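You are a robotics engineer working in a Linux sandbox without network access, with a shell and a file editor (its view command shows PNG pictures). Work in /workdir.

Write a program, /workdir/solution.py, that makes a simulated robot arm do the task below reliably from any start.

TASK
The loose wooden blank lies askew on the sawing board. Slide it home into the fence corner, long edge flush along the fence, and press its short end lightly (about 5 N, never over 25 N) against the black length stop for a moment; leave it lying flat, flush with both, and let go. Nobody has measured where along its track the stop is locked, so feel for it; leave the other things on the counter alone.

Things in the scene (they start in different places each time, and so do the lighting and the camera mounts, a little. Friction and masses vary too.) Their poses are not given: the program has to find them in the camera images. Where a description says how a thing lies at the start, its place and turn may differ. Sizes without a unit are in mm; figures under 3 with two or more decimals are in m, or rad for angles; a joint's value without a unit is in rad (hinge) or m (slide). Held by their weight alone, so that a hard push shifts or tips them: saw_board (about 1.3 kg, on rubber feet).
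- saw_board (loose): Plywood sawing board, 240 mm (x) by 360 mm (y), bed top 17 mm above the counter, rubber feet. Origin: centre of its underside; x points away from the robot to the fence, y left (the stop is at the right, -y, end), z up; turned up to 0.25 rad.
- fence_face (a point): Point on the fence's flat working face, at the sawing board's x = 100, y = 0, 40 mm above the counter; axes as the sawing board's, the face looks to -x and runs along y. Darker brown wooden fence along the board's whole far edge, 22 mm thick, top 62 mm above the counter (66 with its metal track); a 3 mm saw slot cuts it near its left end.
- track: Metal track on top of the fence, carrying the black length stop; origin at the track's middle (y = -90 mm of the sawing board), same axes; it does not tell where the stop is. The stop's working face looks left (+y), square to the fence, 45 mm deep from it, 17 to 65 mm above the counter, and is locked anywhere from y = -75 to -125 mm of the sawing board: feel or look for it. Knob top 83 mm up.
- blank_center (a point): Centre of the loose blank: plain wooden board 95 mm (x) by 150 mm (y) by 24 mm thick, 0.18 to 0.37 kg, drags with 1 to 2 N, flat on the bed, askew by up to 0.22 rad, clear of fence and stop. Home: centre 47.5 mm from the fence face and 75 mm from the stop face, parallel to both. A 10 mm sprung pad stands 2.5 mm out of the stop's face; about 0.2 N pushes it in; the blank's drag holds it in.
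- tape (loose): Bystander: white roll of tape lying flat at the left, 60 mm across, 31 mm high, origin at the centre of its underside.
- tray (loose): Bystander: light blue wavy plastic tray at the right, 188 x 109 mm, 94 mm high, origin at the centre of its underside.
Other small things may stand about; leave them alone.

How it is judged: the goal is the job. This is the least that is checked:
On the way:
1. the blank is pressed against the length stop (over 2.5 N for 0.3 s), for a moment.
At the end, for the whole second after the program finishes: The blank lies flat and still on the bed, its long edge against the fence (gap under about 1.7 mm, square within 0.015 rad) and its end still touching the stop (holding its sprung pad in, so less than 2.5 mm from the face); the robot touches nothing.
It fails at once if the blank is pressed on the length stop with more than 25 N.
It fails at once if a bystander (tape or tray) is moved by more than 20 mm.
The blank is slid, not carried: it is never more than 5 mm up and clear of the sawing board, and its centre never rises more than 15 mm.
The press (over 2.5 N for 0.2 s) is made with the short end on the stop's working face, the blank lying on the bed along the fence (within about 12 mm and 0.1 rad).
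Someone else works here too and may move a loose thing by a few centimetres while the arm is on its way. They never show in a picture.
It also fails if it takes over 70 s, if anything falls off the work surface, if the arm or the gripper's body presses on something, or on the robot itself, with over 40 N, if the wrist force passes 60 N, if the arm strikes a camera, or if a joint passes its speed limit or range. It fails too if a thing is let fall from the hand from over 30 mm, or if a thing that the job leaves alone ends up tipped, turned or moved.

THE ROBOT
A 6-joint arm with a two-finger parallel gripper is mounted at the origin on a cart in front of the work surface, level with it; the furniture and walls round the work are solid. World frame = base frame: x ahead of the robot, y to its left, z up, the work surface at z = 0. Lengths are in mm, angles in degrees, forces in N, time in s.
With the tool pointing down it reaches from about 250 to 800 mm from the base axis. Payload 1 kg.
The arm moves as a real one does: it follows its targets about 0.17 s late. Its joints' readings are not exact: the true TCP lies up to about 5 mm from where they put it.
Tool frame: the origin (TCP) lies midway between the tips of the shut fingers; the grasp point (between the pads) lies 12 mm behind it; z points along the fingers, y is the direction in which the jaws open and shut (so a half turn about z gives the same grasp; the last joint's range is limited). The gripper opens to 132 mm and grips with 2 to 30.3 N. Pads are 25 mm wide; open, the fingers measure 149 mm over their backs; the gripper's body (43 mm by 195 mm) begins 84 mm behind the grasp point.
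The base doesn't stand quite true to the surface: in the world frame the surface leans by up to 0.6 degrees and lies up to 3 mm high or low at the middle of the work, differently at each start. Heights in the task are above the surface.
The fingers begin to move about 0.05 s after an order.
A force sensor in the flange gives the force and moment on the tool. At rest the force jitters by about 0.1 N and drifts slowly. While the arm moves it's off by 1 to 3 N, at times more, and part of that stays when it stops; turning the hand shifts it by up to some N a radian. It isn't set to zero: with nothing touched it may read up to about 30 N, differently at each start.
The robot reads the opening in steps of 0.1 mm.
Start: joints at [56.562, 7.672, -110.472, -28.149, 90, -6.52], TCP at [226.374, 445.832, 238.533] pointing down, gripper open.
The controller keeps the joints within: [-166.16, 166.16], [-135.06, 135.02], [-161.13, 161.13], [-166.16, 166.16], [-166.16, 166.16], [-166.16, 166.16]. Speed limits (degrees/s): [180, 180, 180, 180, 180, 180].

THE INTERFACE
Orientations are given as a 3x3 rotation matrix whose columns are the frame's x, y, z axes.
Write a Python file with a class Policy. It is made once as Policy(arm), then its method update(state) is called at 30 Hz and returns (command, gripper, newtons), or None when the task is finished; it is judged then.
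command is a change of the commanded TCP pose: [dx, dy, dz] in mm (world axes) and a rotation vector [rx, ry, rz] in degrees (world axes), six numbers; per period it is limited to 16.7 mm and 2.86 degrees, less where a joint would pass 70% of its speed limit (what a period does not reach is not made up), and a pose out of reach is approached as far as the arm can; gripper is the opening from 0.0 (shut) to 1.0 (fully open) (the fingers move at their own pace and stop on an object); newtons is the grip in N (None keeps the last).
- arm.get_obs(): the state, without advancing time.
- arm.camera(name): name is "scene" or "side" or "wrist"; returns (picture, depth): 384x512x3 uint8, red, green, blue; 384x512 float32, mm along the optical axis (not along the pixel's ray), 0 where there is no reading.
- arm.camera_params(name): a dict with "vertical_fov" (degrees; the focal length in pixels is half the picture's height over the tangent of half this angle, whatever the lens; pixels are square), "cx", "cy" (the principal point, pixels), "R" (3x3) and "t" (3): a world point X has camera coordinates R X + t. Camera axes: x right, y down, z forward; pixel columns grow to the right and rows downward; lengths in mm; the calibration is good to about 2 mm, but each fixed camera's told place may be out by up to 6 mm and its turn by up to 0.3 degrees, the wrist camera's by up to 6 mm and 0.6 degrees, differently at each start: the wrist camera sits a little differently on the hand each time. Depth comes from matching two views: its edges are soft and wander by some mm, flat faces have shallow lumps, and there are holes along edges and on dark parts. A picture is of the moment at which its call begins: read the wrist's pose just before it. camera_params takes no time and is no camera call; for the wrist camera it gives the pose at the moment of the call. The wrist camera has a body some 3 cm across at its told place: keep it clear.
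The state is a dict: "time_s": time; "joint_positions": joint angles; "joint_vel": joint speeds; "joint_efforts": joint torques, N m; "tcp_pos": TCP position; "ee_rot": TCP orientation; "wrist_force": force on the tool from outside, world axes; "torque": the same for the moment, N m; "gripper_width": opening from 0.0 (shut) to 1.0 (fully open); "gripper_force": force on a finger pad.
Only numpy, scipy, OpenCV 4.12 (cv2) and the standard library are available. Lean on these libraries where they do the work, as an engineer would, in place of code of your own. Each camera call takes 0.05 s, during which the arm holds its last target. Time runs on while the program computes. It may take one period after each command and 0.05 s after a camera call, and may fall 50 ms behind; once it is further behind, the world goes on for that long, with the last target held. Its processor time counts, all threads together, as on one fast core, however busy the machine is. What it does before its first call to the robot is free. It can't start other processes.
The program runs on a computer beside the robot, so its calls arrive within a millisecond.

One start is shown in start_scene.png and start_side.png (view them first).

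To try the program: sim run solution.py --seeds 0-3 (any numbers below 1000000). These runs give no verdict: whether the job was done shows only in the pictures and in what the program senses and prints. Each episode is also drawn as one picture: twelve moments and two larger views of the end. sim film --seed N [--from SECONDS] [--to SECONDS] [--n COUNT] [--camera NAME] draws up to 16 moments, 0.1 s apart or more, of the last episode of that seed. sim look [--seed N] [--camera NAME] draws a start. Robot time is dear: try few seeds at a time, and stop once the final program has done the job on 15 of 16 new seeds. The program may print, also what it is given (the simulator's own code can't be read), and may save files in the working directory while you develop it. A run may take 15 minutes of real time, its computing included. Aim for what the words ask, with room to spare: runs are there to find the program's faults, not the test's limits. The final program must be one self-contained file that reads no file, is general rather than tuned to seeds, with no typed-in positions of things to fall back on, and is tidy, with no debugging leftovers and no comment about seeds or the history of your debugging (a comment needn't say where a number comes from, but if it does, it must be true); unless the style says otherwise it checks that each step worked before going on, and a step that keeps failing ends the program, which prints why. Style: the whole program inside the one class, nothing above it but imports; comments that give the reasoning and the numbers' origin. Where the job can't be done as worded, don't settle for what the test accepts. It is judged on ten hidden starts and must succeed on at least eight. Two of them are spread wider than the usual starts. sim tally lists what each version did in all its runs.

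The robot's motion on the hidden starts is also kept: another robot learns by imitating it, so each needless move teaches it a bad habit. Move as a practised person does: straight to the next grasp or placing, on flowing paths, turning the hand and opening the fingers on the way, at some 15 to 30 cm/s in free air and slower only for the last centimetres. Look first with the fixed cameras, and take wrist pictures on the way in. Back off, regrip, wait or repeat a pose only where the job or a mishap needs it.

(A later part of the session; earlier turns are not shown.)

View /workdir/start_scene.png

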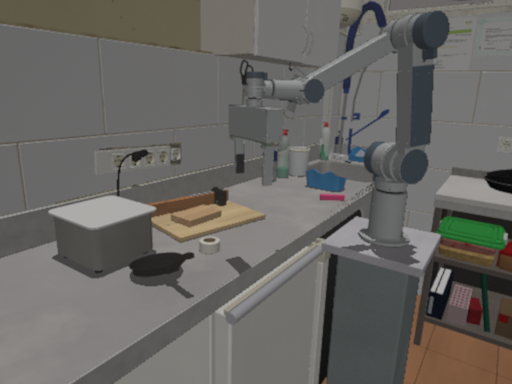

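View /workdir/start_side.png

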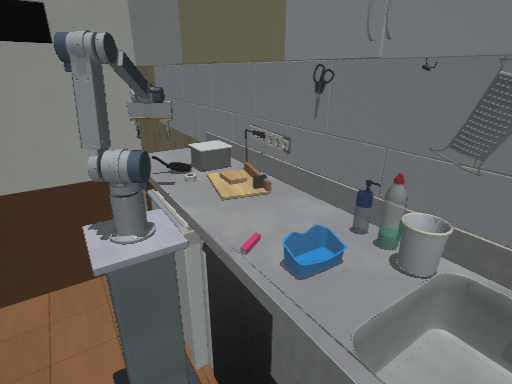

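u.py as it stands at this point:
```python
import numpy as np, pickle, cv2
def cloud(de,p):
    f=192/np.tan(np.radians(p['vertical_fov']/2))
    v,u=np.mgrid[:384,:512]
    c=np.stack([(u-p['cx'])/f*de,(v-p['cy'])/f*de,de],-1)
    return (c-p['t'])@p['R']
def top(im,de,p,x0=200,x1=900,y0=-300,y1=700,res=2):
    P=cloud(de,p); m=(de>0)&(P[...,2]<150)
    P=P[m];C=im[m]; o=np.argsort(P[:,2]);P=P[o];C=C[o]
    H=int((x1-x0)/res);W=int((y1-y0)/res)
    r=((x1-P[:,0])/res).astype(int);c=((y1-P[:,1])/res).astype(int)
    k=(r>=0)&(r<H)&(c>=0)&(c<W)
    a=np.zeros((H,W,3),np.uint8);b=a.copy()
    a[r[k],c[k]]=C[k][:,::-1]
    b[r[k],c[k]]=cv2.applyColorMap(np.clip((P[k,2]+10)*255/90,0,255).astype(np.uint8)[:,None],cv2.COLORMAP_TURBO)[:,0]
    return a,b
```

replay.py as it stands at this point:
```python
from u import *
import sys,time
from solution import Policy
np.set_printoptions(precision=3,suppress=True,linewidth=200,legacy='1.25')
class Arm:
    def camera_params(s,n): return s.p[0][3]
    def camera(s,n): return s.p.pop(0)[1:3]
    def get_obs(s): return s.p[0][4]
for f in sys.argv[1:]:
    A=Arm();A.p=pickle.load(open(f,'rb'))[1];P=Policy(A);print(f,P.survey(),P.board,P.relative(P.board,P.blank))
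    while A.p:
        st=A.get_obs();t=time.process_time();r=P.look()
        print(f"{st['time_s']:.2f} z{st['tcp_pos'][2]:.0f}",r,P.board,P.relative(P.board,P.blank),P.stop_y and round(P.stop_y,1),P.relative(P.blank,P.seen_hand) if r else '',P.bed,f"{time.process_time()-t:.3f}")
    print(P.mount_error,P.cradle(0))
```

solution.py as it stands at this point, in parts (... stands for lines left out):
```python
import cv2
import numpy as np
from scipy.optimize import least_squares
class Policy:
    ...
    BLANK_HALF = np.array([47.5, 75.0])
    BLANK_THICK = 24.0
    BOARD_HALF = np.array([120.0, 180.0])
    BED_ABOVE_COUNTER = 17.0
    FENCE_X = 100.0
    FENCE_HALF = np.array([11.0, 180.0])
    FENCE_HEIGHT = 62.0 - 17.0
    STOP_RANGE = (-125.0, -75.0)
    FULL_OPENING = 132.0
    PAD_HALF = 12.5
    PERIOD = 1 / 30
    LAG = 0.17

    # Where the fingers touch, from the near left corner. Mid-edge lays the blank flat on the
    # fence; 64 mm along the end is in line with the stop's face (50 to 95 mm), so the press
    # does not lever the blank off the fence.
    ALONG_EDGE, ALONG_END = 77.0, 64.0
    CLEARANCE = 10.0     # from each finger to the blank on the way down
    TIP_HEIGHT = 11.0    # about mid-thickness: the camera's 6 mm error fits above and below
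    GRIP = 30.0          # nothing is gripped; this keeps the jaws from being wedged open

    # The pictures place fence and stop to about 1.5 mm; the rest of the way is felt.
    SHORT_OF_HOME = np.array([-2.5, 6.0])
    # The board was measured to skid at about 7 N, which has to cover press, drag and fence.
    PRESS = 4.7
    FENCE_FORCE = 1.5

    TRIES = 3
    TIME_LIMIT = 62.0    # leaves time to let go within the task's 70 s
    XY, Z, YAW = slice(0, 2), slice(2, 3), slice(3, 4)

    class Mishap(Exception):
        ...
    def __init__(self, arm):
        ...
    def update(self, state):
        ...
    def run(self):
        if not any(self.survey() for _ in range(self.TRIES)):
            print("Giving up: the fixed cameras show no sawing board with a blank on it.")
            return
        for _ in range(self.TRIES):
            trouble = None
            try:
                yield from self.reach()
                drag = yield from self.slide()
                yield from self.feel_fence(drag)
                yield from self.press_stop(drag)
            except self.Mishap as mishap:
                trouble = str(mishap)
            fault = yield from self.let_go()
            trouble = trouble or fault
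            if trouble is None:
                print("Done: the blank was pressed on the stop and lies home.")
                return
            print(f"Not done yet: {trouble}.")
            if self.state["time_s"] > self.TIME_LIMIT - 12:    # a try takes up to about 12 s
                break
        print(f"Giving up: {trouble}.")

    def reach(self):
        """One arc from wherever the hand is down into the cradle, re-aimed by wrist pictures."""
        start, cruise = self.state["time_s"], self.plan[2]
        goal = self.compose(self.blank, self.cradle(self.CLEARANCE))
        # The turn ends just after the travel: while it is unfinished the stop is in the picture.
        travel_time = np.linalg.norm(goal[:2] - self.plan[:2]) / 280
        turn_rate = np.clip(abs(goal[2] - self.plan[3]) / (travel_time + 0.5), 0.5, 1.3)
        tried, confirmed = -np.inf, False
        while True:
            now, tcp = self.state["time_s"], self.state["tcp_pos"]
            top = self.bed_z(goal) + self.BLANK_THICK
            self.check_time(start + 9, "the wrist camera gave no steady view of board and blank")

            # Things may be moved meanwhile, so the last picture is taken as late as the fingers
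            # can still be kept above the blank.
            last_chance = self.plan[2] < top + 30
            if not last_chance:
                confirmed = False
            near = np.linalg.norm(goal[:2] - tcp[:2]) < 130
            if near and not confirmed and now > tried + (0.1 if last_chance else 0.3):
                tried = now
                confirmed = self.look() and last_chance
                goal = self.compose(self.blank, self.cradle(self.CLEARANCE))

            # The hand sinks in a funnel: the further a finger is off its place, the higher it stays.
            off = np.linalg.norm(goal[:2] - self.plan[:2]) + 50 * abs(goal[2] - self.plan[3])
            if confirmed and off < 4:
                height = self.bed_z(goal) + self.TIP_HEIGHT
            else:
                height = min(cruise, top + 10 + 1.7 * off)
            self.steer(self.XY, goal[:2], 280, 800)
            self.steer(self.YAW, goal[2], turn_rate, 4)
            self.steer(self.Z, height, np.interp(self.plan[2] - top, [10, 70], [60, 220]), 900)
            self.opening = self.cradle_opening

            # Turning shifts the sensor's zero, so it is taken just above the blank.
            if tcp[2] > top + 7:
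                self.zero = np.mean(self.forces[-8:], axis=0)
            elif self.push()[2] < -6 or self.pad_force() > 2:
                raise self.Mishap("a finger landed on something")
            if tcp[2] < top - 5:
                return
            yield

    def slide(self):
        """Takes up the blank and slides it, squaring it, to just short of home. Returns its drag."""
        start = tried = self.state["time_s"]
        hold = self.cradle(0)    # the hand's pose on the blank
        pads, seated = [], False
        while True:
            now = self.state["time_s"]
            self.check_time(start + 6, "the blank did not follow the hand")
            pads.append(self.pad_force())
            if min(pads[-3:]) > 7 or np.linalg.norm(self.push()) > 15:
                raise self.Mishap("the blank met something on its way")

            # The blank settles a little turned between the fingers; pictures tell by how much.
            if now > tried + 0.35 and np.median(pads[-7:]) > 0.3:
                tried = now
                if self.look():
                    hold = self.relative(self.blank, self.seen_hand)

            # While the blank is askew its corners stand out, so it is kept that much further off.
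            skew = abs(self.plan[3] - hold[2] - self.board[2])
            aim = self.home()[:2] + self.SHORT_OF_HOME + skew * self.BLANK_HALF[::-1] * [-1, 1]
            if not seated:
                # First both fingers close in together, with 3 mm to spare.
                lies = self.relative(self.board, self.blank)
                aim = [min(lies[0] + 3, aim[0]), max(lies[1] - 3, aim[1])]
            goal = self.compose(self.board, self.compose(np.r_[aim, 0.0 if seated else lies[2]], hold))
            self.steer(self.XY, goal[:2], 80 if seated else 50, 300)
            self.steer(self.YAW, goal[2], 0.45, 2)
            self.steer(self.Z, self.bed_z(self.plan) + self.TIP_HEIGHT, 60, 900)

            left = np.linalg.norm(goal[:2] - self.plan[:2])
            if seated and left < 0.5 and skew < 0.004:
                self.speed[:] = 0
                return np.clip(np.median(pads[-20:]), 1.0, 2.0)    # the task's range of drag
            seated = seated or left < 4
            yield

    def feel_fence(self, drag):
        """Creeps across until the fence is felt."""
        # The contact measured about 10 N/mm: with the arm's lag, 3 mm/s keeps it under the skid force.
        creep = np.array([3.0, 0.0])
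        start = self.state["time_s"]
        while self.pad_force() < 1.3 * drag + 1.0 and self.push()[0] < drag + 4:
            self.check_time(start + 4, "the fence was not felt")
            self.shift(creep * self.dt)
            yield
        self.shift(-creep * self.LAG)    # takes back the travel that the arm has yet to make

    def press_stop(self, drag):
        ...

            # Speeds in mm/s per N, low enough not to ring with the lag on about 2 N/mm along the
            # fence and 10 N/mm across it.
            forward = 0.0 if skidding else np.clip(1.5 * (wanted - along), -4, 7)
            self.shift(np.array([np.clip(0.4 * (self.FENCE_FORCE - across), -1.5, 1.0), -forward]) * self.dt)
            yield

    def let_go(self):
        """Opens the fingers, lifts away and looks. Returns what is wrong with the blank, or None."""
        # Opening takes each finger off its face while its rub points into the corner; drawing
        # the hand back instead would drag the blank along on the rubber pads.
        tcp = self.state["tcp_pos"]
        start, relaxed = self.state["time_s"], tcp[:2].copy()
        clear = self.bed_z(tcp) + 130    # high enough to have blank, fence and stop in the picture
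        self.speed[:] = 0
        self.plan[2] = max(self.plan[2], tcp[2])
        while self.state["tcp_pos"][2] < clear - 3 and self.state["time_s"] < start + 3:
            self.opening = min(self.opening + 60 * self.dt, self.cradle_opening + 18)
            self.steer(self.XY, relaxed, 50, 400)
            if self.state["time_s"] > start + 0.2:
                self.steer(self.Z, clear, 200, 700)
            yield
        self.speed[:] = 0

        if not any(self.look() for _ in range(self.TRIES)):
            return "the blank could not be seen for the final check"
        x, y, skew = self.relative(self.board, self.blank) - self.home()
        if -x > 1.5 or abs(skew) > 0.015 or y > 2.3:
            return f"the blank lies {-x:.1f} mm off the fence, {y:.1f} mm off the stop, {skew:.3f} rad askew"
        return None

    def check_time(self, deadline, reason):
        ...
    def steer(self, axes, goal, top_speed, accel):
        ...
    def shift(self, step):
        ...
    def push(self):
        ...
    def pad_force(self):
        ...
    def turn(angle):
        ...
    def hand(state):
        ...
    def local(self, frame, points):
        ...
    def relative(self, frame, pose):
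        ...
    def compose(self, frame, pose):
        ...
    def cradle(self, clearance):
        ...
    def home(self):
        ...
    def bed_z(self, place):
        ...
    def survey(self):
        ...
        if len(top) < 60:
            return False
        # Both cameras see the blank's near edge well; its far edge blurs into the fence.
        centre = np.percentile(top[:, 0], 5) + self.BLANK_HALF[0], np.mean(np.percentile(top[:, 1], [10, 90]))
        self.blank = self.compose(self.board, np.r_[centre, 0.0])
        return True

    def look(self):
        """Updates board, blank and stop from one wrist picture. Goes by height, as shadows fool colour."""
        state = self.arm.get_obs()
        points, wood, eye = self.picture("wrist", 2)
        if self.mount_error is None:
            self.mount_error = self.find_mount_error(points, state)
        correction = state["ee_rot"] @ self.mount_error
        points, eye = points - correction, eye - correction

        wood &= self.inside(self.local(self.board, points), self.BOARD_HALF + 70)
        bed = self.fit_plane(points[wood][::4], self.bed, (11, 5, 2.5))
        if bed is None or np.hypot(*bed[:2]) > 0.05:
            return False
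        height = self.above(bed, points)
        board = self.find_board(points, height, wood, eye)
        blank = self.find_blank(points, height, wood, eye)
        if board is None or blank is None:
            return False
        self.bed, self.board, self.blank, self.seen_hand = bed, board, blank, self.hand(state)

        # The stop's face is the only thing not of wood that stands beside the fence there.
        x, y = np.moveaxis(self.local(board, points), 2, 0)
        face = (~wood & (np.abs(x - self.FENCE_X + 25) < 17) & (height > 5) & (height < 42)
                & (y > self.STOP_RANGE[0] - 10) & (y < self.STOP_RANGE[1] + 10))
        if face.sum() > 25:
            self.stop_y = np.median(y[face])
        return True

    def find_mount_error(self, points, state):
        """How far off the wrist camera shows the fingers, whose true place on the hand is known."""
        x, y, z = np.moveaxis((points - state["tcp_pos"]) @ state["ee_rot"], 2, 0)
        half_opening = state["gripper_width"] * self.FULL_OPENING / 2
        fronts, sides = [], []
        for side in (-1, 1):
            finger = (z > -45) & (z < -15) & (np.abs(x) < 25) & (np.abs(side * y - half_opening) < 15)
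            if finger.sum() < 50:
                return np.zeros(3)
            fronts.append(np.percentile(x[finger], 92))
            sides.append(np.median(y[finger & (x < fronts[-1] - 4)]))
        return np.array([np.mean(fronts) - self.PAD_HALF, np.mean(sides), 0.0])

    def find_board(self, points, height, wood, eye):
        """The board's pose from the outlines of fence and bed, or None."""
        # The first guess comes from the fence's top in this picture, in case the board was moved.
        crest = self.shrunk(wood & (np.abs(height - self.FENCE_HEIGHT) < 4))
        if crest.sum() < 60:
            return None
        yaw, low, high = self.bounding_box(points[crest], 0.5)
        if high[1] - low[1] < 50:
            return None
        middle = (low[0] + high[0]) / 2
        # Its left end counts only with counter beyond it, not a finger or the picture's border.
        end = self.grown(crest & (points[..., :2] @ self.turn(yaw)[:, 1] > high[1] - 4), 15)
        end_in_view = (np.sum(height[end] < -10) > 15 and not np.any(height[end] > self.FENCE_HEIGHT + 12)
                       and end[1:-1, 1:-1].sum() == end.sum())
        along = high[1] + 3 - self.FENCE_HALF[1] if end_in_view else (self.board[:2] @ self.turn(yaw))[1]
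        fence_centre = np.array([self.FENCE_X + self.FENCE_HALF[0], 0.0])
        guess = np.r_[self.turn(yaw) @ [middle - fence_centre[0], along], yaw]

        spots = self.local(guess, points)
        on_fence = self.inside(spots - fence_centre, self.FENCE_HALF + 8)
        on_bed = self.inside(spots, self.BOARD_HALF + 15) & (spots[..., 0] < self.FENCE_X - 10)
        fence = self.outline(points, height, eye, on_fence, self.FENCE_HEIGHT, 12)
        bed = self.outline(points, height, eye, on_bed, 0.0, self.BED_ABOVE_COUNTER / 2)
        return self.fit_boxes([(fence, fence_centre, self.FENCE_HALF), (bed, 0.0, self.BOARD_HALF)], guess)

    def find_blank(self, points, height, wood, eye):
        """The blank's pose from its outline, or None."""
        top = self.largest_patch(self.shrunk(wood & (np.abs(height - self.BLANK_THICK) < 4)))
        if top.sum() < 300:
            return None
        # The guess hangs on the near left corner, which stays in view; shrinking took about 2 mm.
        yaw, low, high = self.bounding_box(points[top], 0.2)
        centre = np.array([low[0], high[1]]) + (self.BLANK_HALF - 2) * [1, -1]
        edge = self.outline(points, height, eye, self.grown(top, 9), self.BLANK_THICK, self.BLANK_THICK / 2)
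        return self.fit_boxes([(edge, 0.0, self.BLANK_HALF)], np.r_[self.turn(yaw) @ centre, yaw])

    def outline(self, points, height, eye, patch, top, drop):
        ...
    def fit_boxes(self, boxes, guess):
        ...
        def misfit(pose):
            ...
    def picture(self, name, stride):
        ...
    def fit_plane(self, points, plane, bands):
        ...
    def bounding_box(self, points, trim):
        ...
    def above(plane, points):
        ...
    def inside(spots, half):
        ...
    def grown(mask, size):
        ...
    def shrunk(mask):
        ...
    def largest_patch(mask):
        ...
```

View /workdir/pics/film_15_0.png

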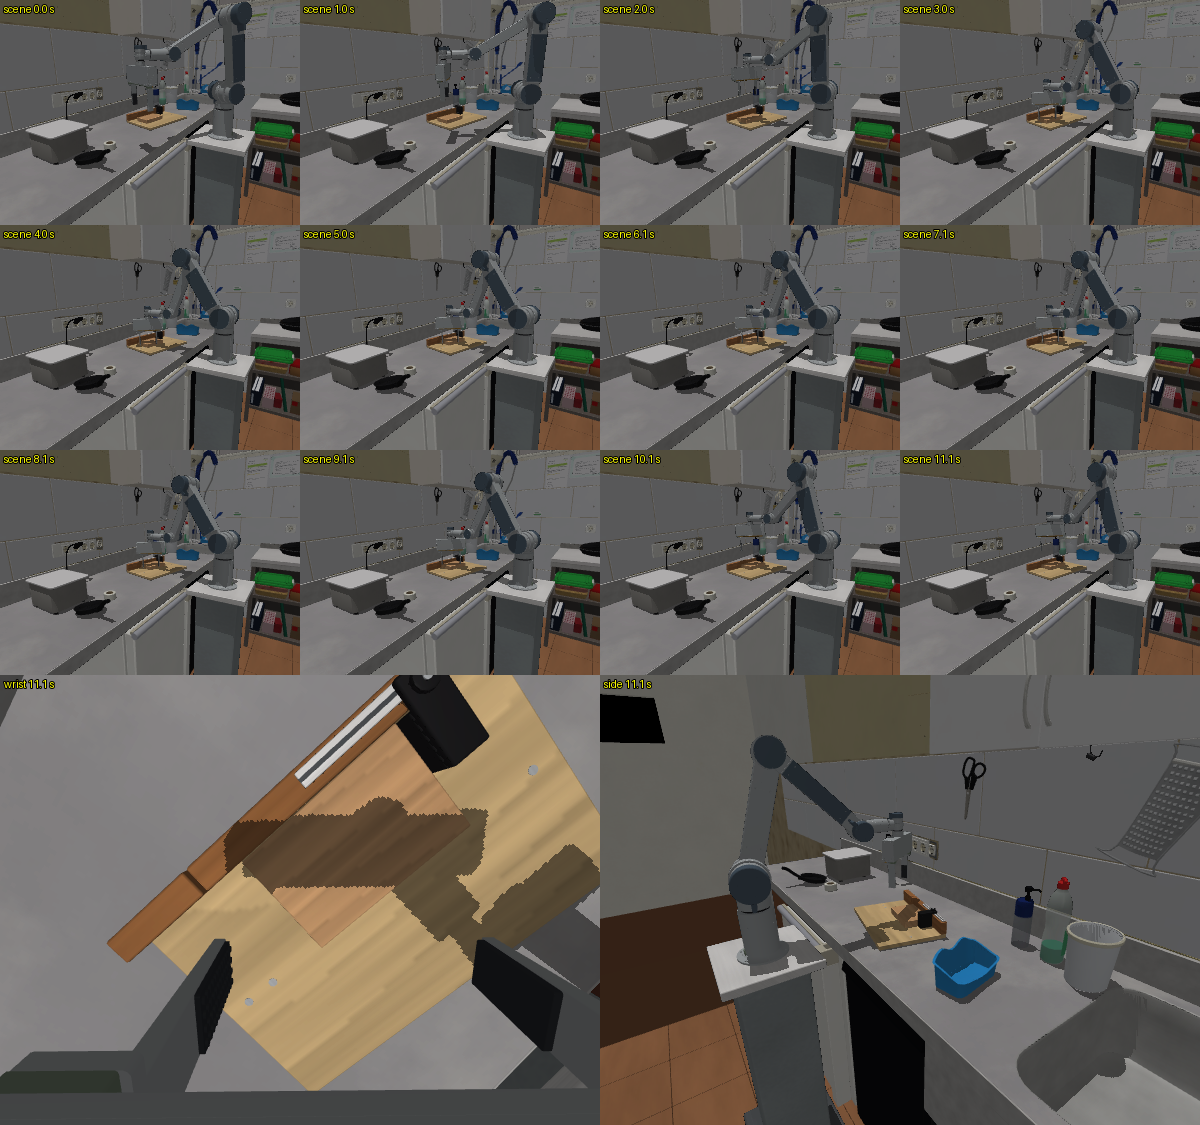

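```bash
cd /workdir; cat > vp.py <<'E'
from u import *
import sys
log,pics=pickle.load(open(sys.argv[1],'rb'));pics=[p for p in pics if p[0]=='wrist'];idx=list(map(int,sys.argv[2:]))
a=np.hstack([pics[i][1][...,::-1] for i in idx])
b=np.hstack([cv2.applyColorMap(np.clip((cloud(pics[i][2],pics[i][3])[...,2]+10)*255/100,0,255).astype(np.uint8),cv2.COLORMAP_TURBO)*(pics[i][2]>0)[...,None] for i in idx])
cv2.imwrite('pics/w.png',np.vstack([a,b]))
E
python3 vp.py data/r584_81.pkl 0 1 6 8
```

View /workdir/pics/w.png

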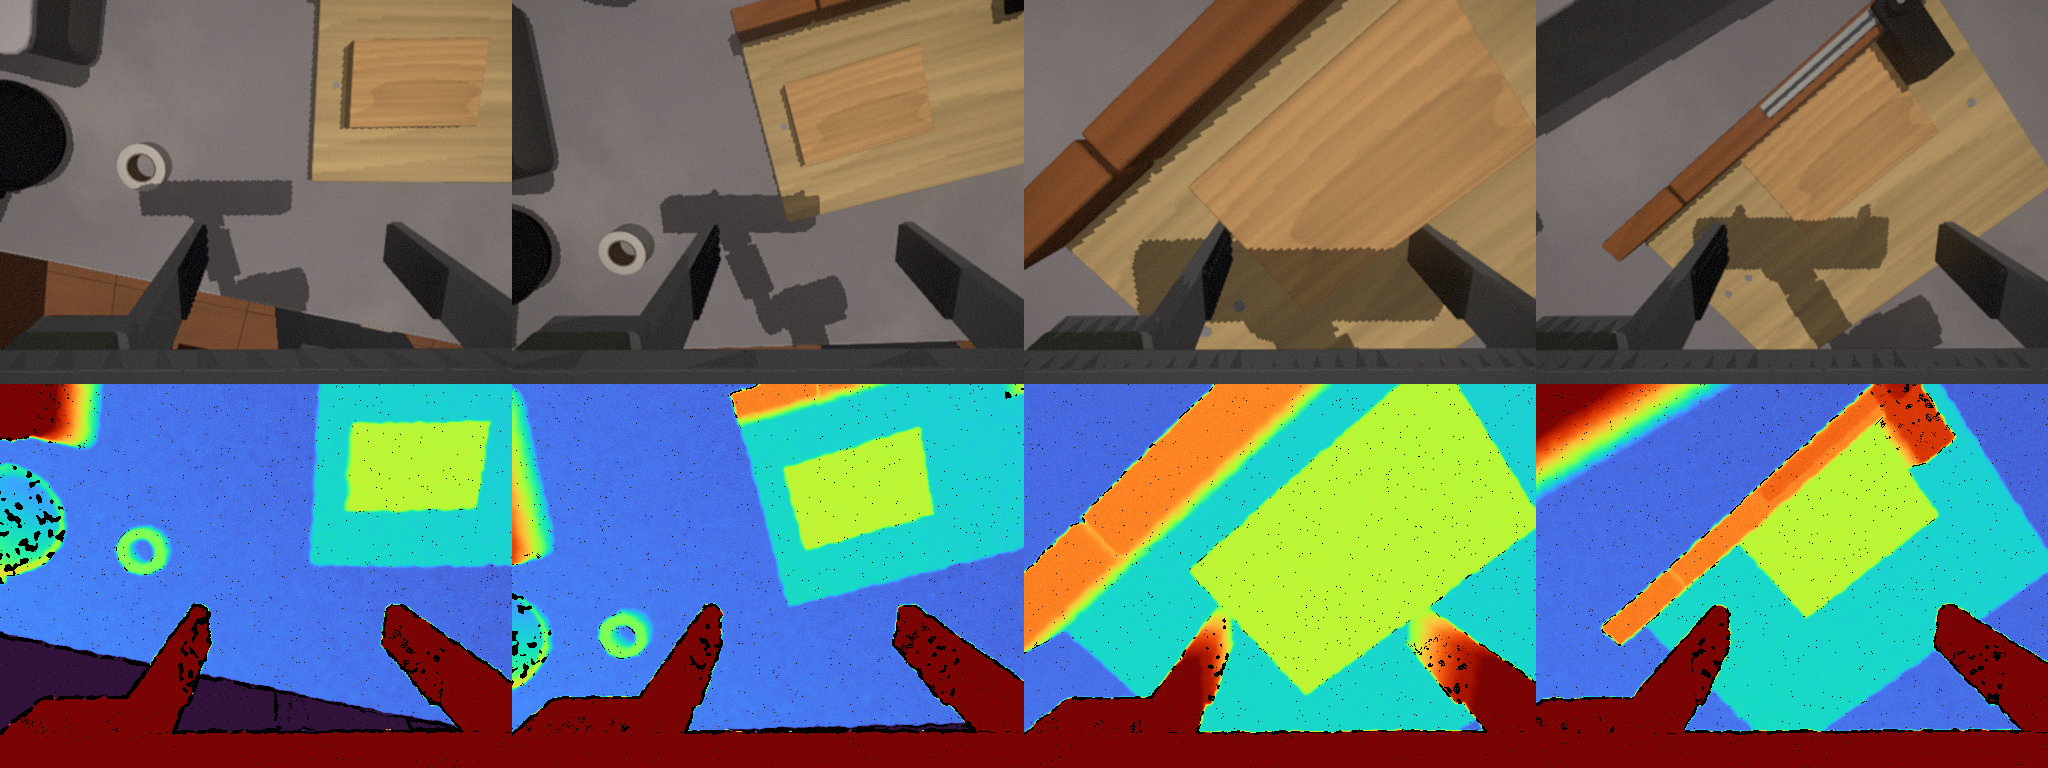

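```bash
cd /workdir; python3 - <<'E'
s=open('solution.py').read()
def between(a,b,new):
    global s
    i=s.index(a); j=s.index(b,i); s=s[:i]+new+s[j:]
def rep(a,b):
    global s
    assert s.count(a)==1,(a,s.count(a)); s=s.replace(a,b)

rep("np.array([-2.5, 6.0])","np.array([-2.5, 4.0])")
rep("FENCE_FORCE = 1.5","FENCE_FORCE = 2.0")
rep('''                yield from self.feel_fence(drag)
                yield from self.press_stop(drag)
''','''                # The stop is touched first. Sliding on the fence would reverse the shoulder and
                # elbow, which then stick and wedge the blank hard enough to skid the board.
                yield from self.feel_stop(drag)
                yield from self.feel_fence()
                yield from self.press(drag)
''')
between("    def reach(self):","    def slide(self):",'''    def reach(self):
        """One arc from wherever the hand is down into the cradle, re-aimed by wrist pictures."""
        start, cruise = self.state["time_s"], self.plan[2]
        goal = self.compose(self.blank, self.cradle(self.CLEARANCE))
        # The last 0.55 rad of the turn is left for the descent: until then the picture's long
        # side lies along the fence and takes in the stop.
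        travel_time = np.linalg.norm(goal[:2] - self.plan[:2]) / self.TRAVEL_SPEED + 0.35
        turn_rate = np.clip((abs(goal[2] - self.plan[3]) - 0.55) / travel_time, 0.2, 1.3)
        self.opening = self.cradle_opening
        tried, seen = -np.inf, False
        while True:
            now, tcp = self.state["time_s"], self.state["tcp_pos"]
            top = self.bed_z(goal) + self.BLANK_THICK
            self.check_time(start + 9, "the wrist camera gave no steady view of board and blank")

            # Things may be moved meanwhile, so pictures go on while the descent can be called off.
            if np.linalg.norm(goal[:2] - tcp[:2]) < 90 and tcp[2] > top + 18 and now > tried + 0.23:
                tried, seen = now, self.look()
                goal = self.compose(self.blank, self.cradle(self.CLEARANCE))

            # The hand sinks in a funnel: the further it is off its place, the higher it stays.
            distance = np.linalg.norm(goal[:2] - self.plan[:2])
            off = distance + 100 * abs(goal[2] - self.plan[3])
            if seen and off < 6:
                height = self.bed_z(goal) + self.TIP_HEIGHT
            else:
                height = min(cruise, max(top + 22 + 1.7 * off, -np.inf if seen else top + self.VIEW_HEIGHT))
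            self.steer(self.Z, height, np.interp(self.plan[2] - top, [10, 70], [60, 220]), 900)
            if off < 6 or min(self.plan[2], tcp[2]) > top + 8:
                self.steer(self.XY, goal[:2], self.TRAVEL_SPEED, 800)
                self.steer(self.YAW, goal[2], turn_rate if distance > 20 else 1.2, 5)

            # Turning shifts the sensor's zero, so it is taken just above the blank.
            if tcp[2] > top + 7:
                self.zero = np.mean(self.forces[-8:], axis=0)
            elif self.push()[2] < -6 or self.pad_force() > 2:
                raise self.Mishap("a finger landed on something")
            if tcp[2] < top - 5:
                return
            yield

''')
rep("    CLEARANCE = 10.0 ","    TRAVEL_SPEED = 280.0\n    VIEW_HEIGHT = 105.0  # of the TCP over the blank, with fence and stop in the wrist picture\n    CLEARANCE = 10.0 ")
rep("                if self.look():\n                    hold","                if self.look(blank_only=True):\n                    hold")
rep("80 if seated else 50, 300","100 if seated else 60, 350")
between("    def feel_fence(self, drag):","    def let_go(self):",'''    def feel_stop(self, drag):
        """Creeps along the fence until the stop is felt."""
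        creep = np.array([0.0, -6.0])
        start, felt = self.state["time_s"], 0
        # The pads are the finer sense; the wrist says that it is not the fence that they feel.
        while felt < 2:
            self.check_time(start + 14, "the stop was not felt")
            travelled = self.local(self.board, self.state["tcp_pos"]) - self.local(self.board, self.seen_hand)
            end_y = self.local(self.board, self.blank)[1] + travelled[1] - self.BLANK_HALF[1]
            if end_y < self.STOP_RANGE[0] - 10:
                raise self.Mishap("the stop was not felt anywhere along its track")
            across, along = self.push()[:2] * [1, -1]
            felt = felt + 1 if self.pad_force() > drag + 0.8 and along > max(across, drag) or along > 6 else 0
            rubbing = self.pad_force() > drag + 0.8 and across > along
            self.shift((creep - [2.0 * rubbing, 0.0]) * self.dt)
            yield
        self.shift(-creep * self.LAG)    # takes back the travel that the arm has yet to make

    def feel_fence(self):
        """Creeps across, the blank's end sliding on the stop, until the fence is felt."""
        # The fence measured up to 10 N/mm: with the arm's lag, 3 mm/s stays under the skid force.
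        creep = np.array([3.0, 0.0])
        start, pads = self.state["time_s"], []
        while True:
            self.check_time(start + 4, "the fence was not felt")
            pads.append(self.pad_force())
            # The fence shows as a rise over what the sliding took; the first 0.35 s are still
            # the touch on the stop dying away.
            sliding = min(pads[10:][-12:], default=np.inf)
            if pads[-1] > sliding + 1.2 and self.push()[0] > 2 or self.push()[0] > 5:
                break
            self.shift(creep * self.dt)
            yield
        self.shift(-creep * self.LAG)

    def press(self, drag):
        """Presses the blank on the stop for half a second, keeping it lightly on the fence."""
        wanted = drag + self.PRESS
        start, held = self.state["time_s"], 0.0
        begin_y = self.local(self.board, self.state["tcp_pos"])[1]
        while held < 0.5:
            self.check_time(start + 4, "the press on the stop did not build up")
            if self.pad_force() > 20:
                raise self.Mishap("the blank jammed")
            across, along = self.push()[:2] * [1, -1]
            # The wrist's zero wanders by a newton or more, the pads' does not: both must agree.
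            along = min(along, self.pad_force())

            # A hand that moves on under load is skidding the board: pushing harder gains nothing.
            y = self.local(self.board, self.state["tcp_pos"])[1]
            if along < drag + 2.8:
                begin_y = y
            skidding = begin_y - y > 1.0
            held = held + self.dt if skidding or along > wanted - 0.8 else 0.0

            # Gains in mm/s per N, low enough not to ring with the lag on about 3 N/mm along the
            # fence and 10 N/mm across it.
            forward = 0.0 if skidding else np.clip(1.2 * (wanted - along), -4, 6)
            self.shift(np.array([np.clip(0.3 * (self.FENCE_FORCE - across), -0.8, 0.8), -forward]) * self.dt)
            yield

''')
rep("clear = self.bed_z(tcp) + 130    # high enough to have blank, fence and stop in the picture","clear = self.bed_z(tcp) + self.BLANK_THICK + self.VIEW_HEIGHT")
rep('''    def look(self):
        """Updates board, blank and stop from one wrist picture. Goes by height, as shadows fool colour."""''','''    def look(self, blank_only=False):
        """Updates blank, board and stop from one wrist picture; says whether that worked."""''')
between("        board = self.find_board(points, height, wood, eye)","    def find_mount_error",'''        blank = self.find_blank(points, height, wood, eye)
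        if blank is None:
            return False
        if not blank_only:
            board = self.find_board(points, height, wood, eye)
            if board is not None:
                self.bed, self.board = bed, board
                self.stop_y = self.find_stop(points, height, blank) or self.stop_y
            elif self.seen_hand is None or np.linalg.norm(blank[:2] - self.blank[:2]) > 4:
                return False    # the board's last pose holds only while the blank on it has not moved
        self.blank, self.seen_hand = blank, self.hand(state)
        return True

''')
rep('''    def find_blank(self''','''    def find_stop(self, points, height, blank):
        """The y of the stop's face on the board, or None if it is not in the picture."""
        # The face is 45 mm deep and 48 high; its rims are left out, and so is the blank.
        x, y = np.moveaxis(self.local(self.board, points), 2, 0)
        on_blank = self.inside(self.local(blank, points), self.BLANK_HALF + 6) & (height < self.BLANK_THICK + 5)
        face = y[(np.abs(x - self.FENCE_X + 25) < 17) & (height > 5) & (height < 42) & ~on_blank
                 & (y > self.STOP_RANGE[0] - 10) & (y < self.STOP_RANGE[1] + 10)]
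        if len(face) < 25:
            return None
        return np.median(face[face > np.percentile(face, 90) - 6])    # not the blur behind the stop

    def find_blank(self''')
rep("crest = self.shrunk(wood & (np.abs(height - self.FENCE_HEIGHT) < 4))","crest = self.shrunk(wood & (np.abs(height - self.FENCE_HEIGHT) < 4) & ~self.grown(height > 56, 9))")
open('solution.py','w').write(s)
E
OMP_NUM_THREADS=1 OPENBLAS_NUM_THREADS=1 python3 replay.py data/r*.pkl
```

```text
data/r460_-70.pkl True [460.61  -70.747  -0.26 ] [13.345 55.578  0.   ]
1.60 z238 False [460.61  -70.747  -0.26 ] [13.345 55.578  0.   ] None  [ 0.     0.    17.395] 0.023
1.92 z224 True [470.379 -63.902  -0.241] [10.068 61.193  0.016] -85.1 [-66.25   73.462  -0.198] [ 0.008  0.016 19.25 ] 0.034
2.23 z163 True [470.409 -64.99   -0.239] [10.184 61.34   0.016] -85.1 [-34.527  52.86   -0.498] [ 0.01   0.015 18.438] 0.037
2.48 z110 True [470.067 -65.916  -0.24 ] [ 9.893 61.669  0.016] -85.1 [-31.393  54.066  -0.659] [ 0.011  0.014 17.678] 0.040
3.80 z36 True [469.101 -66.456  -0.242] [14.019 57.387  0.036] -85.1 [-23.645  44.88   -0.719] [ 0.011  0.014 17.872] 0.039
4.15 z35 True [468.943 -66.74   -0.242] [27.468 33.242  0.003] -85.1 [-23.652  45.019  -0.72 ] [ 0.011  0.013 17.815] 0.037
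4.53 z35 True [468.876 -67.245  -0.243] [43.191  8.253 -0.001] -83.1 [-23.668  44.887  -0.719] [ 0.012  0.013 17.752] 0.038
9.75 z150 True [470.556 -65.992  -0.244] [52.5   -9.626  0.004] -85.1 [-26.236  42.353  -0.724] [ 0.012  0.012 17.748] 0.042
[-3.806  2.447  0.   ] [-25.113  44.49   -0.693]
data/r529_31.pkl True [529.337  31.409  -0.2  ] [ 8.217 44.629  0.   ]
1.43 z239 False [529.337  31.409  -0.2  ] [ 8.217 44.629  0.   ] None  [ 0.     0.    15.338] 0.023
1.75 z228 True [529.295  30.467  -0.211] [ 5.519 47.205 -0.104] -95.0 [-81.181  72.737   0.   ] [ 0.007  0.005 15.02 ] 0.034
2.07 z171 True [529.084  30.799  -0.208] [ 6.249 47.248 -0.097] -95.0 [-37.607  57.348  -0.321] [ 0.005  0.006 15.58 ] 0.040
2.38 z102 True [528.884  30.933  -0.211] [ 6.126 47.258 -0.102] -95.0 [-33.845  56.257  -0.596] [ 0.004  0.007 16.249] 0.039
3.67 z31 True [528.972  30.827  -0.211] [10.449 42.368 -0.09 ] -95.0 [-24.798  44.018  -0.682] [ 0.004  0.007 16.301] 0.038
4.05 z31 True [529.094  30.975  -0.213] [29.36  18.659 -0.003] -95.0 [-24.802  43.959  -0.681] [ 0.004  0.006 16.196] 0.038
4.40 z31 True [529.322  30.98   -0.213] [43.952 -3.943  0.001] -94.2 [-24.834  44.004  -0.682] [ 0.005  0.005 15.855] 0.038
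9.82 z146 True [530.003  31.598  -0.214] [ 52.259 -20.551   0.005] -96.1 [-26.423  42.627  -0.688] [ 0.005  0.005 15.627] 0.038
[-5.013  1.212  0.   ] [-25.113  44.49   -0.693]
data/r584_81.pkl True [584.651  81.749   0.18 ] [-0.41  69.416  0.   ]
1.30 z240 False [584.651  81.749   0.18 ] [-0.41  69.416  0.   ] None  [ 0.     0.    13.563] 0.023
1.62 z225 True [586.843  80.855   0.223] [-0.773 70.025  0.023] -108.8 [-56.239  94.922  -0.28 ] [-0.005  0.005 22.271] 0.032
1.93 z164 True [587.425  80.804   0.225] [-0.732 69.712  0.022] -108.8 [-33.672  59.177  -0.547] [-0.005  0.006 22.037] 0.035
2.18 z112 True [587.885  80.343   0.228] [-0.952 69.804  0.019] -108.8 [-32.134  56.303  -0.668] [-0.004  0.006 21.666] 0.038
3.50 z32 True [587.977  79.609   0.228] [ 2.486 65.11   0.018] -108.8 [-24.237  44.091  -0.703] [-0.004  0.006 21.65 ] 0.045
3.88 z32 False [587.977  79.609   0.228] [ 2.486 65.11   0.018] -108.8  [-0.004  0.006 21.65 ] 0.042
4.27 z32 False [587.977  79.609   0.228] [ 2.486 65.11   0.018] -108.8  [-0.004  0.006 21.65 ] 0.035
4.65 z32 False [587.977  79.609   0.228] [ 2.486 65.11   0.018] -108.8  [-0.004  0.006 21.65 ] 0.031
9.10 z147 True [587.469  81.537   0.223] [ 53.06  -34.933  -0.005] -110.5 [-25.113  41.305  -0.696] [-0.004  0.005 21.925] 0.040
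[-2.755 -3.578  0.   ] [-25.113  44.49   -0.693]
```

```bash
cd /workdir; cat > t4.py <<'E'
from u import *
import sys
from solution import Policy
np.set_printoptions(precision=3,suppress=True,linewidth=200,legacy='1.25')
class Arm:
    def camera_params(s,n): return s.p[0][3]
    def camera(s,n): return s.p.pop(0)[1:3]
    def get_obs(s): return s.p[0][4]
class Q(Policy):
    def fit_boxes(s,b,g):
        r=super().fit_boxes(b,g);print('  fit',[x[0].shape[1] for x in b],g,r);return r
    def fit_plane(s,p,a,b):
        r=super().fit_plane(p,a,b);print('plane',len(p),r);return r
    def bounding_box(s,p,t):
        r=super().bounding_box(p,t);print('  bb',len(p),r[0],r[2]-r[1]);return r
A=Arm();A.p=pickle.load(open(sys.argv[1],'rb'))[1];P=Q(A);P.survey()
while A.p: print(P.look())
E
python3 t4.py data/r584_81.pkl | tail -32
```

```text
  fit [279, 314] [585.507  79.333   0.22 ] [587.885  80.343   0.228]
True
plane 8454 [-0.004  0.006 21.65 ]
  bb 13506 0.24000000000000088 [ 90.826 144.179]
  fit [621] [576.322 142.407   0.24 ] [575.656 143.591   0.247]
  bb 2428 -0.7 [ 70.527 180.885]
  fit [124, 204] [470.281 179.4    -0.7  ] [587.977  79.609   0.228]
True
plane 8857 [-0.004  0.006 21.779]
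  bb 13489 0.22000000000000086 [ 94.477 144.273]
  fit [612] [591.851 118.776   0.22 ] [595.034 120.407   0.229]
  bb 3361 -0.6199999999999999 [ 94.557 185.806]
  fit [166, 126] [488.793 150.418  -0.62 ] None
False
plane 8795 [-0.004  0.005 21.735]
  bb 13488 0.24000000000000088 [ 94.804 143.833]
  fit [607] [611.462  95.04    0.24 ] [614.955  97.323   0.227]
  bb 4204 -0.5199999999999998 [105.093 186.739]
  fit [179, 55] [512.551 122.795  -0.52 ] None
False
plane 8146 [-0.003  0.005 21.322]
  bb 13571 0.22000000000000086 [101.993 144.227]
  fit [624] [623.91   70.602   0.22 ] [634.618  74.575   0.227]
  bb 4049 -0.11999999999999944 [110.104 180.068]
  fit [177, 0] [534.185  86.095  -0.12 ] None
False
plane 5038 [-0.004  0.005 21.925]
  bb 4211 0.24000000000000088 [ 87.882 146.237]
  fit [223] [648.868  57.666   0.24 ] [646.951  59.231   0.219]
  bb 1043 0.22000000000000086 [ 16.445 273.312]
  fit [527, 329] [587.886  77.755   0.22 ] [587.469  81.537   0.223]
True
```

```bash
cd /workdir; python3 - <<'E'
s=open('solution.py').read()
def between(a,b,new):
    global s
    i=s.index(a); j=s.index(b,i); s=s[:i]+new+s[j:]
def rep(a,b):
    global s
    assert s.count(a)==1,(a,s.count(a)); s=s.replace(a,b)
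between("        if self.mount_error is None:","        height = self.above(bed, points)",'''        on_hand = (points - state["tcp_pos"]) @ state["ee_rot"]
        half_opening = state["gripper_width"] * self.FULL_OPENING / 2
        if self.mount_error is None:
            self.mount_error = self.find_mount_error(on_hand, half_opening)
        correction = state["ee_rot"] @ self.mount_error
        points, eye = points - correction, eye - correction

        # Close to the board the fingers take on its colour, so they are cut out by their place.
        x, y, z = np.moveaxis(on_hand - self.mount_error, 2, 0)
        fingers = (z < 4) & (np.abs(x) < self.PAD_HALF + 4) & (np.abs(y) > half_opening - 3)
        wood &= ~self.grown(fingers, 5) & self.inside(self.local(self.board, points), self.BOARD_HALF + 80)
        bed = self.find_bed(points[wood][::4])
        if bed is None:
            return False
''')
rep('''    def find_mount_error(self, points, state):''','''    def find_mount_error(self, on_hand, half_opening):''')
rep('''        x, y, z = np.moveaxis((points - state["tcp_pos"]) @ state["ee_rot"], 2, 0)
        half_opening = state["gripper_width"] * self.FULL_OPENING / 2
''','''        x, y, z = np.moveaxis(on_hand, 2, 0)
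''')
rep('''    def find_board(self''','''    def find_bed(self, points):
        """The bed's plane among wooden points: the level that has another a blank's thickness above."""
        height = self.above(self.bed, points)
        lifts = np.arange(-18.0, 19.0, 2.0)    # the cameras' and the arm's errors together
        votes = [np.sum(np.abs(height - lift) < 3) * np.sum(np.abs(height - lift - self.BLANK_THICK) < 3)
                 for lift in lifts]
        return self.fit_plane(points, self.bed + [0.0, 0.0, lifts[np.argmax(votes)]], (6, 4, 2.5))

    def find_board(self''')
rep(" & ~self.grown(height > 56, 9))",")")
open('solution.py','w').write(s)
E
python3 t4.py data/r584_81.pkl | tail -24; cat solution.py tail.py > dev.py; sim run dev.py --seeds 0-3
```

```text
plane 8434 [-0.004  0.006 21.719]
  bb 13278 0.22000000000000086 [ 90.155 143.208]
  fit [582] [596.311 118.679   0.22 ] [595.067 120.382   0.229]
  bb 3328 0.22000000000000086 [ 19.797 121.333]
  fit [378, 114] [586.136  79.25    0.22 ] [587.243  79.375   0.224]
True
plane 8225 [-0.004  0.005 21.535]
  bb 13287 0.24000000000000088 [ 89.462 143.398]
  fit [585] [616.755  95.883   0.24 ] [614.98   97.29    0.227]
  bb 4038 0.22000000000000086 [ 19.304 143.5  ]
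  fit [475, 59] [586.453  79.198   0.22 ] [587.075  79.197   0.222]
True
plane 7368 [-0.003  0.005 21.252]
  bb 13358 0.22000000000000086 [ 90.393 144.231]
  fit [585] [635.233  73.138   0.22 ] [634.653  74.532   0.227]
  bb 3332 0.22000000000000086 [ 18.896 153.841]
  fit [508, 0] [601.476  13.796   0.22 ] [601.093  18.598   0.224]
True
plane 4824 [-0.004  0.005 22.008]
  bb 4211 0.24000000000000088 [ 87.882 146.237]
  fit [223] [648.868  57.666   0.24 ] [646.952  59.229   0.219]
  bb 1052 0.22000000000000086 [ 16.433 281.136]
  fit [527, 329] [587.884  77.748   0.22 ] [587.472  81.53    0.223]
True
seed 0: ran (9.78 s)
  peaks (forces smoothed over 0.04 s; joint_speed as a share of its limit): {'wrist_N': 8.86, 'joint_speed': 0.39}
  printed:
    1.73 z238 True [468.864 -63.641  -0.243] [10.28  61.646  0.016] None [-95.698 102.29    0.221] 0.054
    1.98 z237 True [469.327 -63.468  -0.243] [10.352 61.286  0.022] -85.6 [-57.955  68.068   0.034] 0.062
    2.23 z221 True [469.803 -64.195  -0.243] [10.287 61.393  0.026] -84.2 [-35.004  58.423  -0.214] 0.054
    2.48 z169 True [470.034 -65.022  -0.241] [10.229 61.668  0.021] -84.8 [-33.419  57.757  -0.494] 0.050
    2.73 z110 True [470.13  -65.664  -0.239] [ 9.941 61.404  0.016] -84.8 [-33.21  57.84  -0.66] 0.052
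    2.98 z73 True [469.714 -66.208  -0.24 ] [10.003 61.711  0.017] -84.8 [-33.8    57.358  -0.685] 0.054
    4.00 z36 True [469.714 -66.208  -0.24 ] [14.304 55.322  0.018] -84.8 [-24.291  44.296  -0.704] 0.040
    4.38 z35 True [469.714 -66.208  -0.24 ] [33.158 23.329 -0.   ] -84.8 [-24.353  44.263  -0.703] 0.042
    8.43 z149 True [470.455 -64.968  -0.244] [51.428 -9.562  0.002] -85.1 [-24.76   41.575  -0.704] 0.056
    Done: the blank was pressed on the stop and lies home.
    [('reach', 0.0), ('slide', 3.4), ('feel_stop', 4.7), ('feel_fence', 5.77), ('press', 6.57), ('let_go', 7.17), (None, 8.43)] mount [-3.748  2.444  0.   ] end [-1.072  0.505  0.002]
    /workdir/data/r460_-70.pkl
seed 1: ran (11.1 s)
  peaks (forces smoothed over 0.04 s; joint_speed as a share of its limit): {'wrist_N': 9.97, 'joint_speed': 0.38}
  printed:
    1.43 z240 True [586.313  81.428   0.221] [-0.735 69.015  0.025] None [-82.011 129.303   0.118] 0.045
    1.68 z240 True [586.462  81.105   0.225] [-0.094 69.512  0.016] -109.2 [-52.139  83.674  -0.024] 0.055
    1.93 z223 True [587.01   80.908   0.225] [-0.282 69.538  0.02 ] -109.0 [-35.279  59.907  -0.241] 0.069
    2.18 z170 True [587.534  80.939   0.225] [-0.796 69.623  0.019] -109.0 [-32.406  56.317  -0.519] 0.055
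    2.43 z112 True [587.749  80.318   0.227] [-0.748 69.725  0.021] -109.0 [-32.034  56.567  -0.674] 0.055
    2.68 z73 True [587.632  79.988   0.225] [-0.788 69.995  0.021] -109.0 [-32.815  56.261  -0.69 ] 0.050
    3.73 z32 True [587.632  79.988   0.225] [ 3.294 63.445  0.021] -109.0 [-24.248  44.254  -0.705] 0.029
    4.08 z32 True [587.632  79.988   0.225] [18.273 33.366  0.002] -109.0 [-24.302  44.133  -0.704] 0.036
    4.47 z32 True [587.632  79.988   0.225] [35.821 -0.8   -0.   ] -109.0 [-24.284  44.116  -0.704] 0.039
    9.75 z146 True [587.744  81.657   0.223] [ 52.908 -35.306  -0.003] -110.9 [-24.525  41.649  -0.703] 0.060
    Done: the blank was pressed on the stop and lies home.
    [('reach', 0.0), ('slide', 3.13), ('feel_stop', 4.75), ('feel_fence', 5.82), ('press', 7.05), ('let_go', 8.48), (None, 9.75)] mount [-2.8   -3.505  0.   ] end [ 0.408  0.567 -0.003]
    /workdir/data/r584_81.pkl
seed 2: ran (10.05 s)
  peaks (forces smoothed over 0.04 s; joint_speed as a share of its limit): {'wrist_N': 6.19, 'joint_speed': 0.42}
  printed:
    1.60 z239 True [529.327  31.232  -0.213] [ 5.66  46.527 -0.097] None [-110.811   89.042    0.37 ] 0.046
    1.85 z238 True [529.142  31.113  -0.213] [ 6.425 46.889 -0.099] -94.8 [-65.084  65.543   0.185] 0.063
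    2.10 z225 True [528.993  31.04   -0.213] [ 6.765 46.918 -0.097] -94.6 [-38.381  57.914  -0.063] 0.057
    2.35 z177 True [529.16   30.818  -0.211] [ 6.354 47.323 -0.094] -94.4 [-33.744  57.362  -0.353] 0.058
    2.60 z118 True [529.037  30.622  -0.21 ] [ 6.049 47.699 -0.102] -94.4 [-33.429  56.932  -0.607] 0.050
    2.85 z76 True [528.851  30.945  -0.212] [ 6.335 47.457 -0.1  ] -94.4 [-34.205  56.558  -0.687] 0.057
    3.93 z31 True [528.851  30.945  -0.212] [11.478 41.414 -0.086] -94.4 [-24.83   44.087  -0.684] 0.035
    4.32 z31 True [528.851  30.945  -0.212] [33.648 11.624 -0.003] -94.4 [-24.879  43.988  -0.684] 0.037
    8.70 z145 True [530.137  31.489  -0.213] [ 51.092 -20.074  -0.01 ] -95.8 [-25.142  42.1    -0.675] 0.052
    Done: the blank was pressed on the stop and lies home.
    [('reach', 0.0), ('slide', 3.33), ('feel_stop', 4.57), ('feel_fence', 5.63), ('press', 6.93), ('let_go', 7.43), (None, 8.7)] mount [-5.116  1.335  0.   ] end [-1.408  0.74  -0.01 ]
    /workdir/data/r529_31.pkl
seed 3: ran (10.3 s)
  peaks (forces smoothed over 0.04 s; joint_speed as a share of its limit): {'wrist_N': 10.8, 'joint_speed': 0.39}
  printed:
    1.00 z238 True [437.763 134.483   0.037] [-0.263 56.7    0.105] None [-73.659 129.431   0.288] 0.044
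    1.25 z237 True [438.407 134.649   0.036] [-0.157 56.629  0.101] -120.0 [-48.197  83.896   0.077] 0.052
    1.50 z221 True [439.071 134.455   0.038] [-0.205 57.099  0.106] -120.5 [-34.912  60.102  -0.195] 0.049
    1.75 z169 True [439.648 134.066   0.04 ] [-0.608 57.027  0.102] -120.5 [-32.989  57.601  -0.478] 0.062
    2.00 z110 True [439.911 133.601   0.039] [-0.813 57.11   0.105] -120.5 [-32.712  57.648  -0.66 ] 0.055
    2.25 z70 True [439.975 132.919   0.04 ] [-0.818 57.416  0.099] -120.5 [-33.836  57.093  -0.683] 0.052
    3.30 z31 True [439.975 132.919   0.04 ] [ 2.578 50.674  0.073] -120.5 [-24.773  43.694  -0.689] 0.040
    3.68 z31 True [439.975 132.919   0.04 ] [17.9   16.785  0.001] -120.5 [-24.78   43.665  -0.687] 0.035
    4.07 z30 True [439.975 132.919   0.04 ] [ 36.642 -16.389  -0.   ] -120.5 [-24.69   43.614  -0.687] 0.035
    8.95 z145 True [440.21  134.336   0.037] [ 51.745 -45.589  -0.005] -121.0 [-25.554  40.976  -0.682] 0.052
    Done: the blank was pressed on the stop and lies home.
    [('reach', 0.0), ('slide', 2.7), ('feel_stop', 4.28), ('feel_fence', 5.28), ('press', 6.42), ('let_go', 7.65), (None, 8.95)] mount [-0.279  0.685  0.   ] end [-0.755  0.387 -0.005]
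    /workdir/data/r442_134.pkl
seed 0 drawn, picture: /workdir/pics/film_19_0.png
seed 1 drawn, picture: /workdir/pics/film_19_1.png
seed 2 drawn, picture: /workdir/pics/film_19_2.png
seed 3 drawn, picture: /workdir/pics/film_19_3.png
4 run
```

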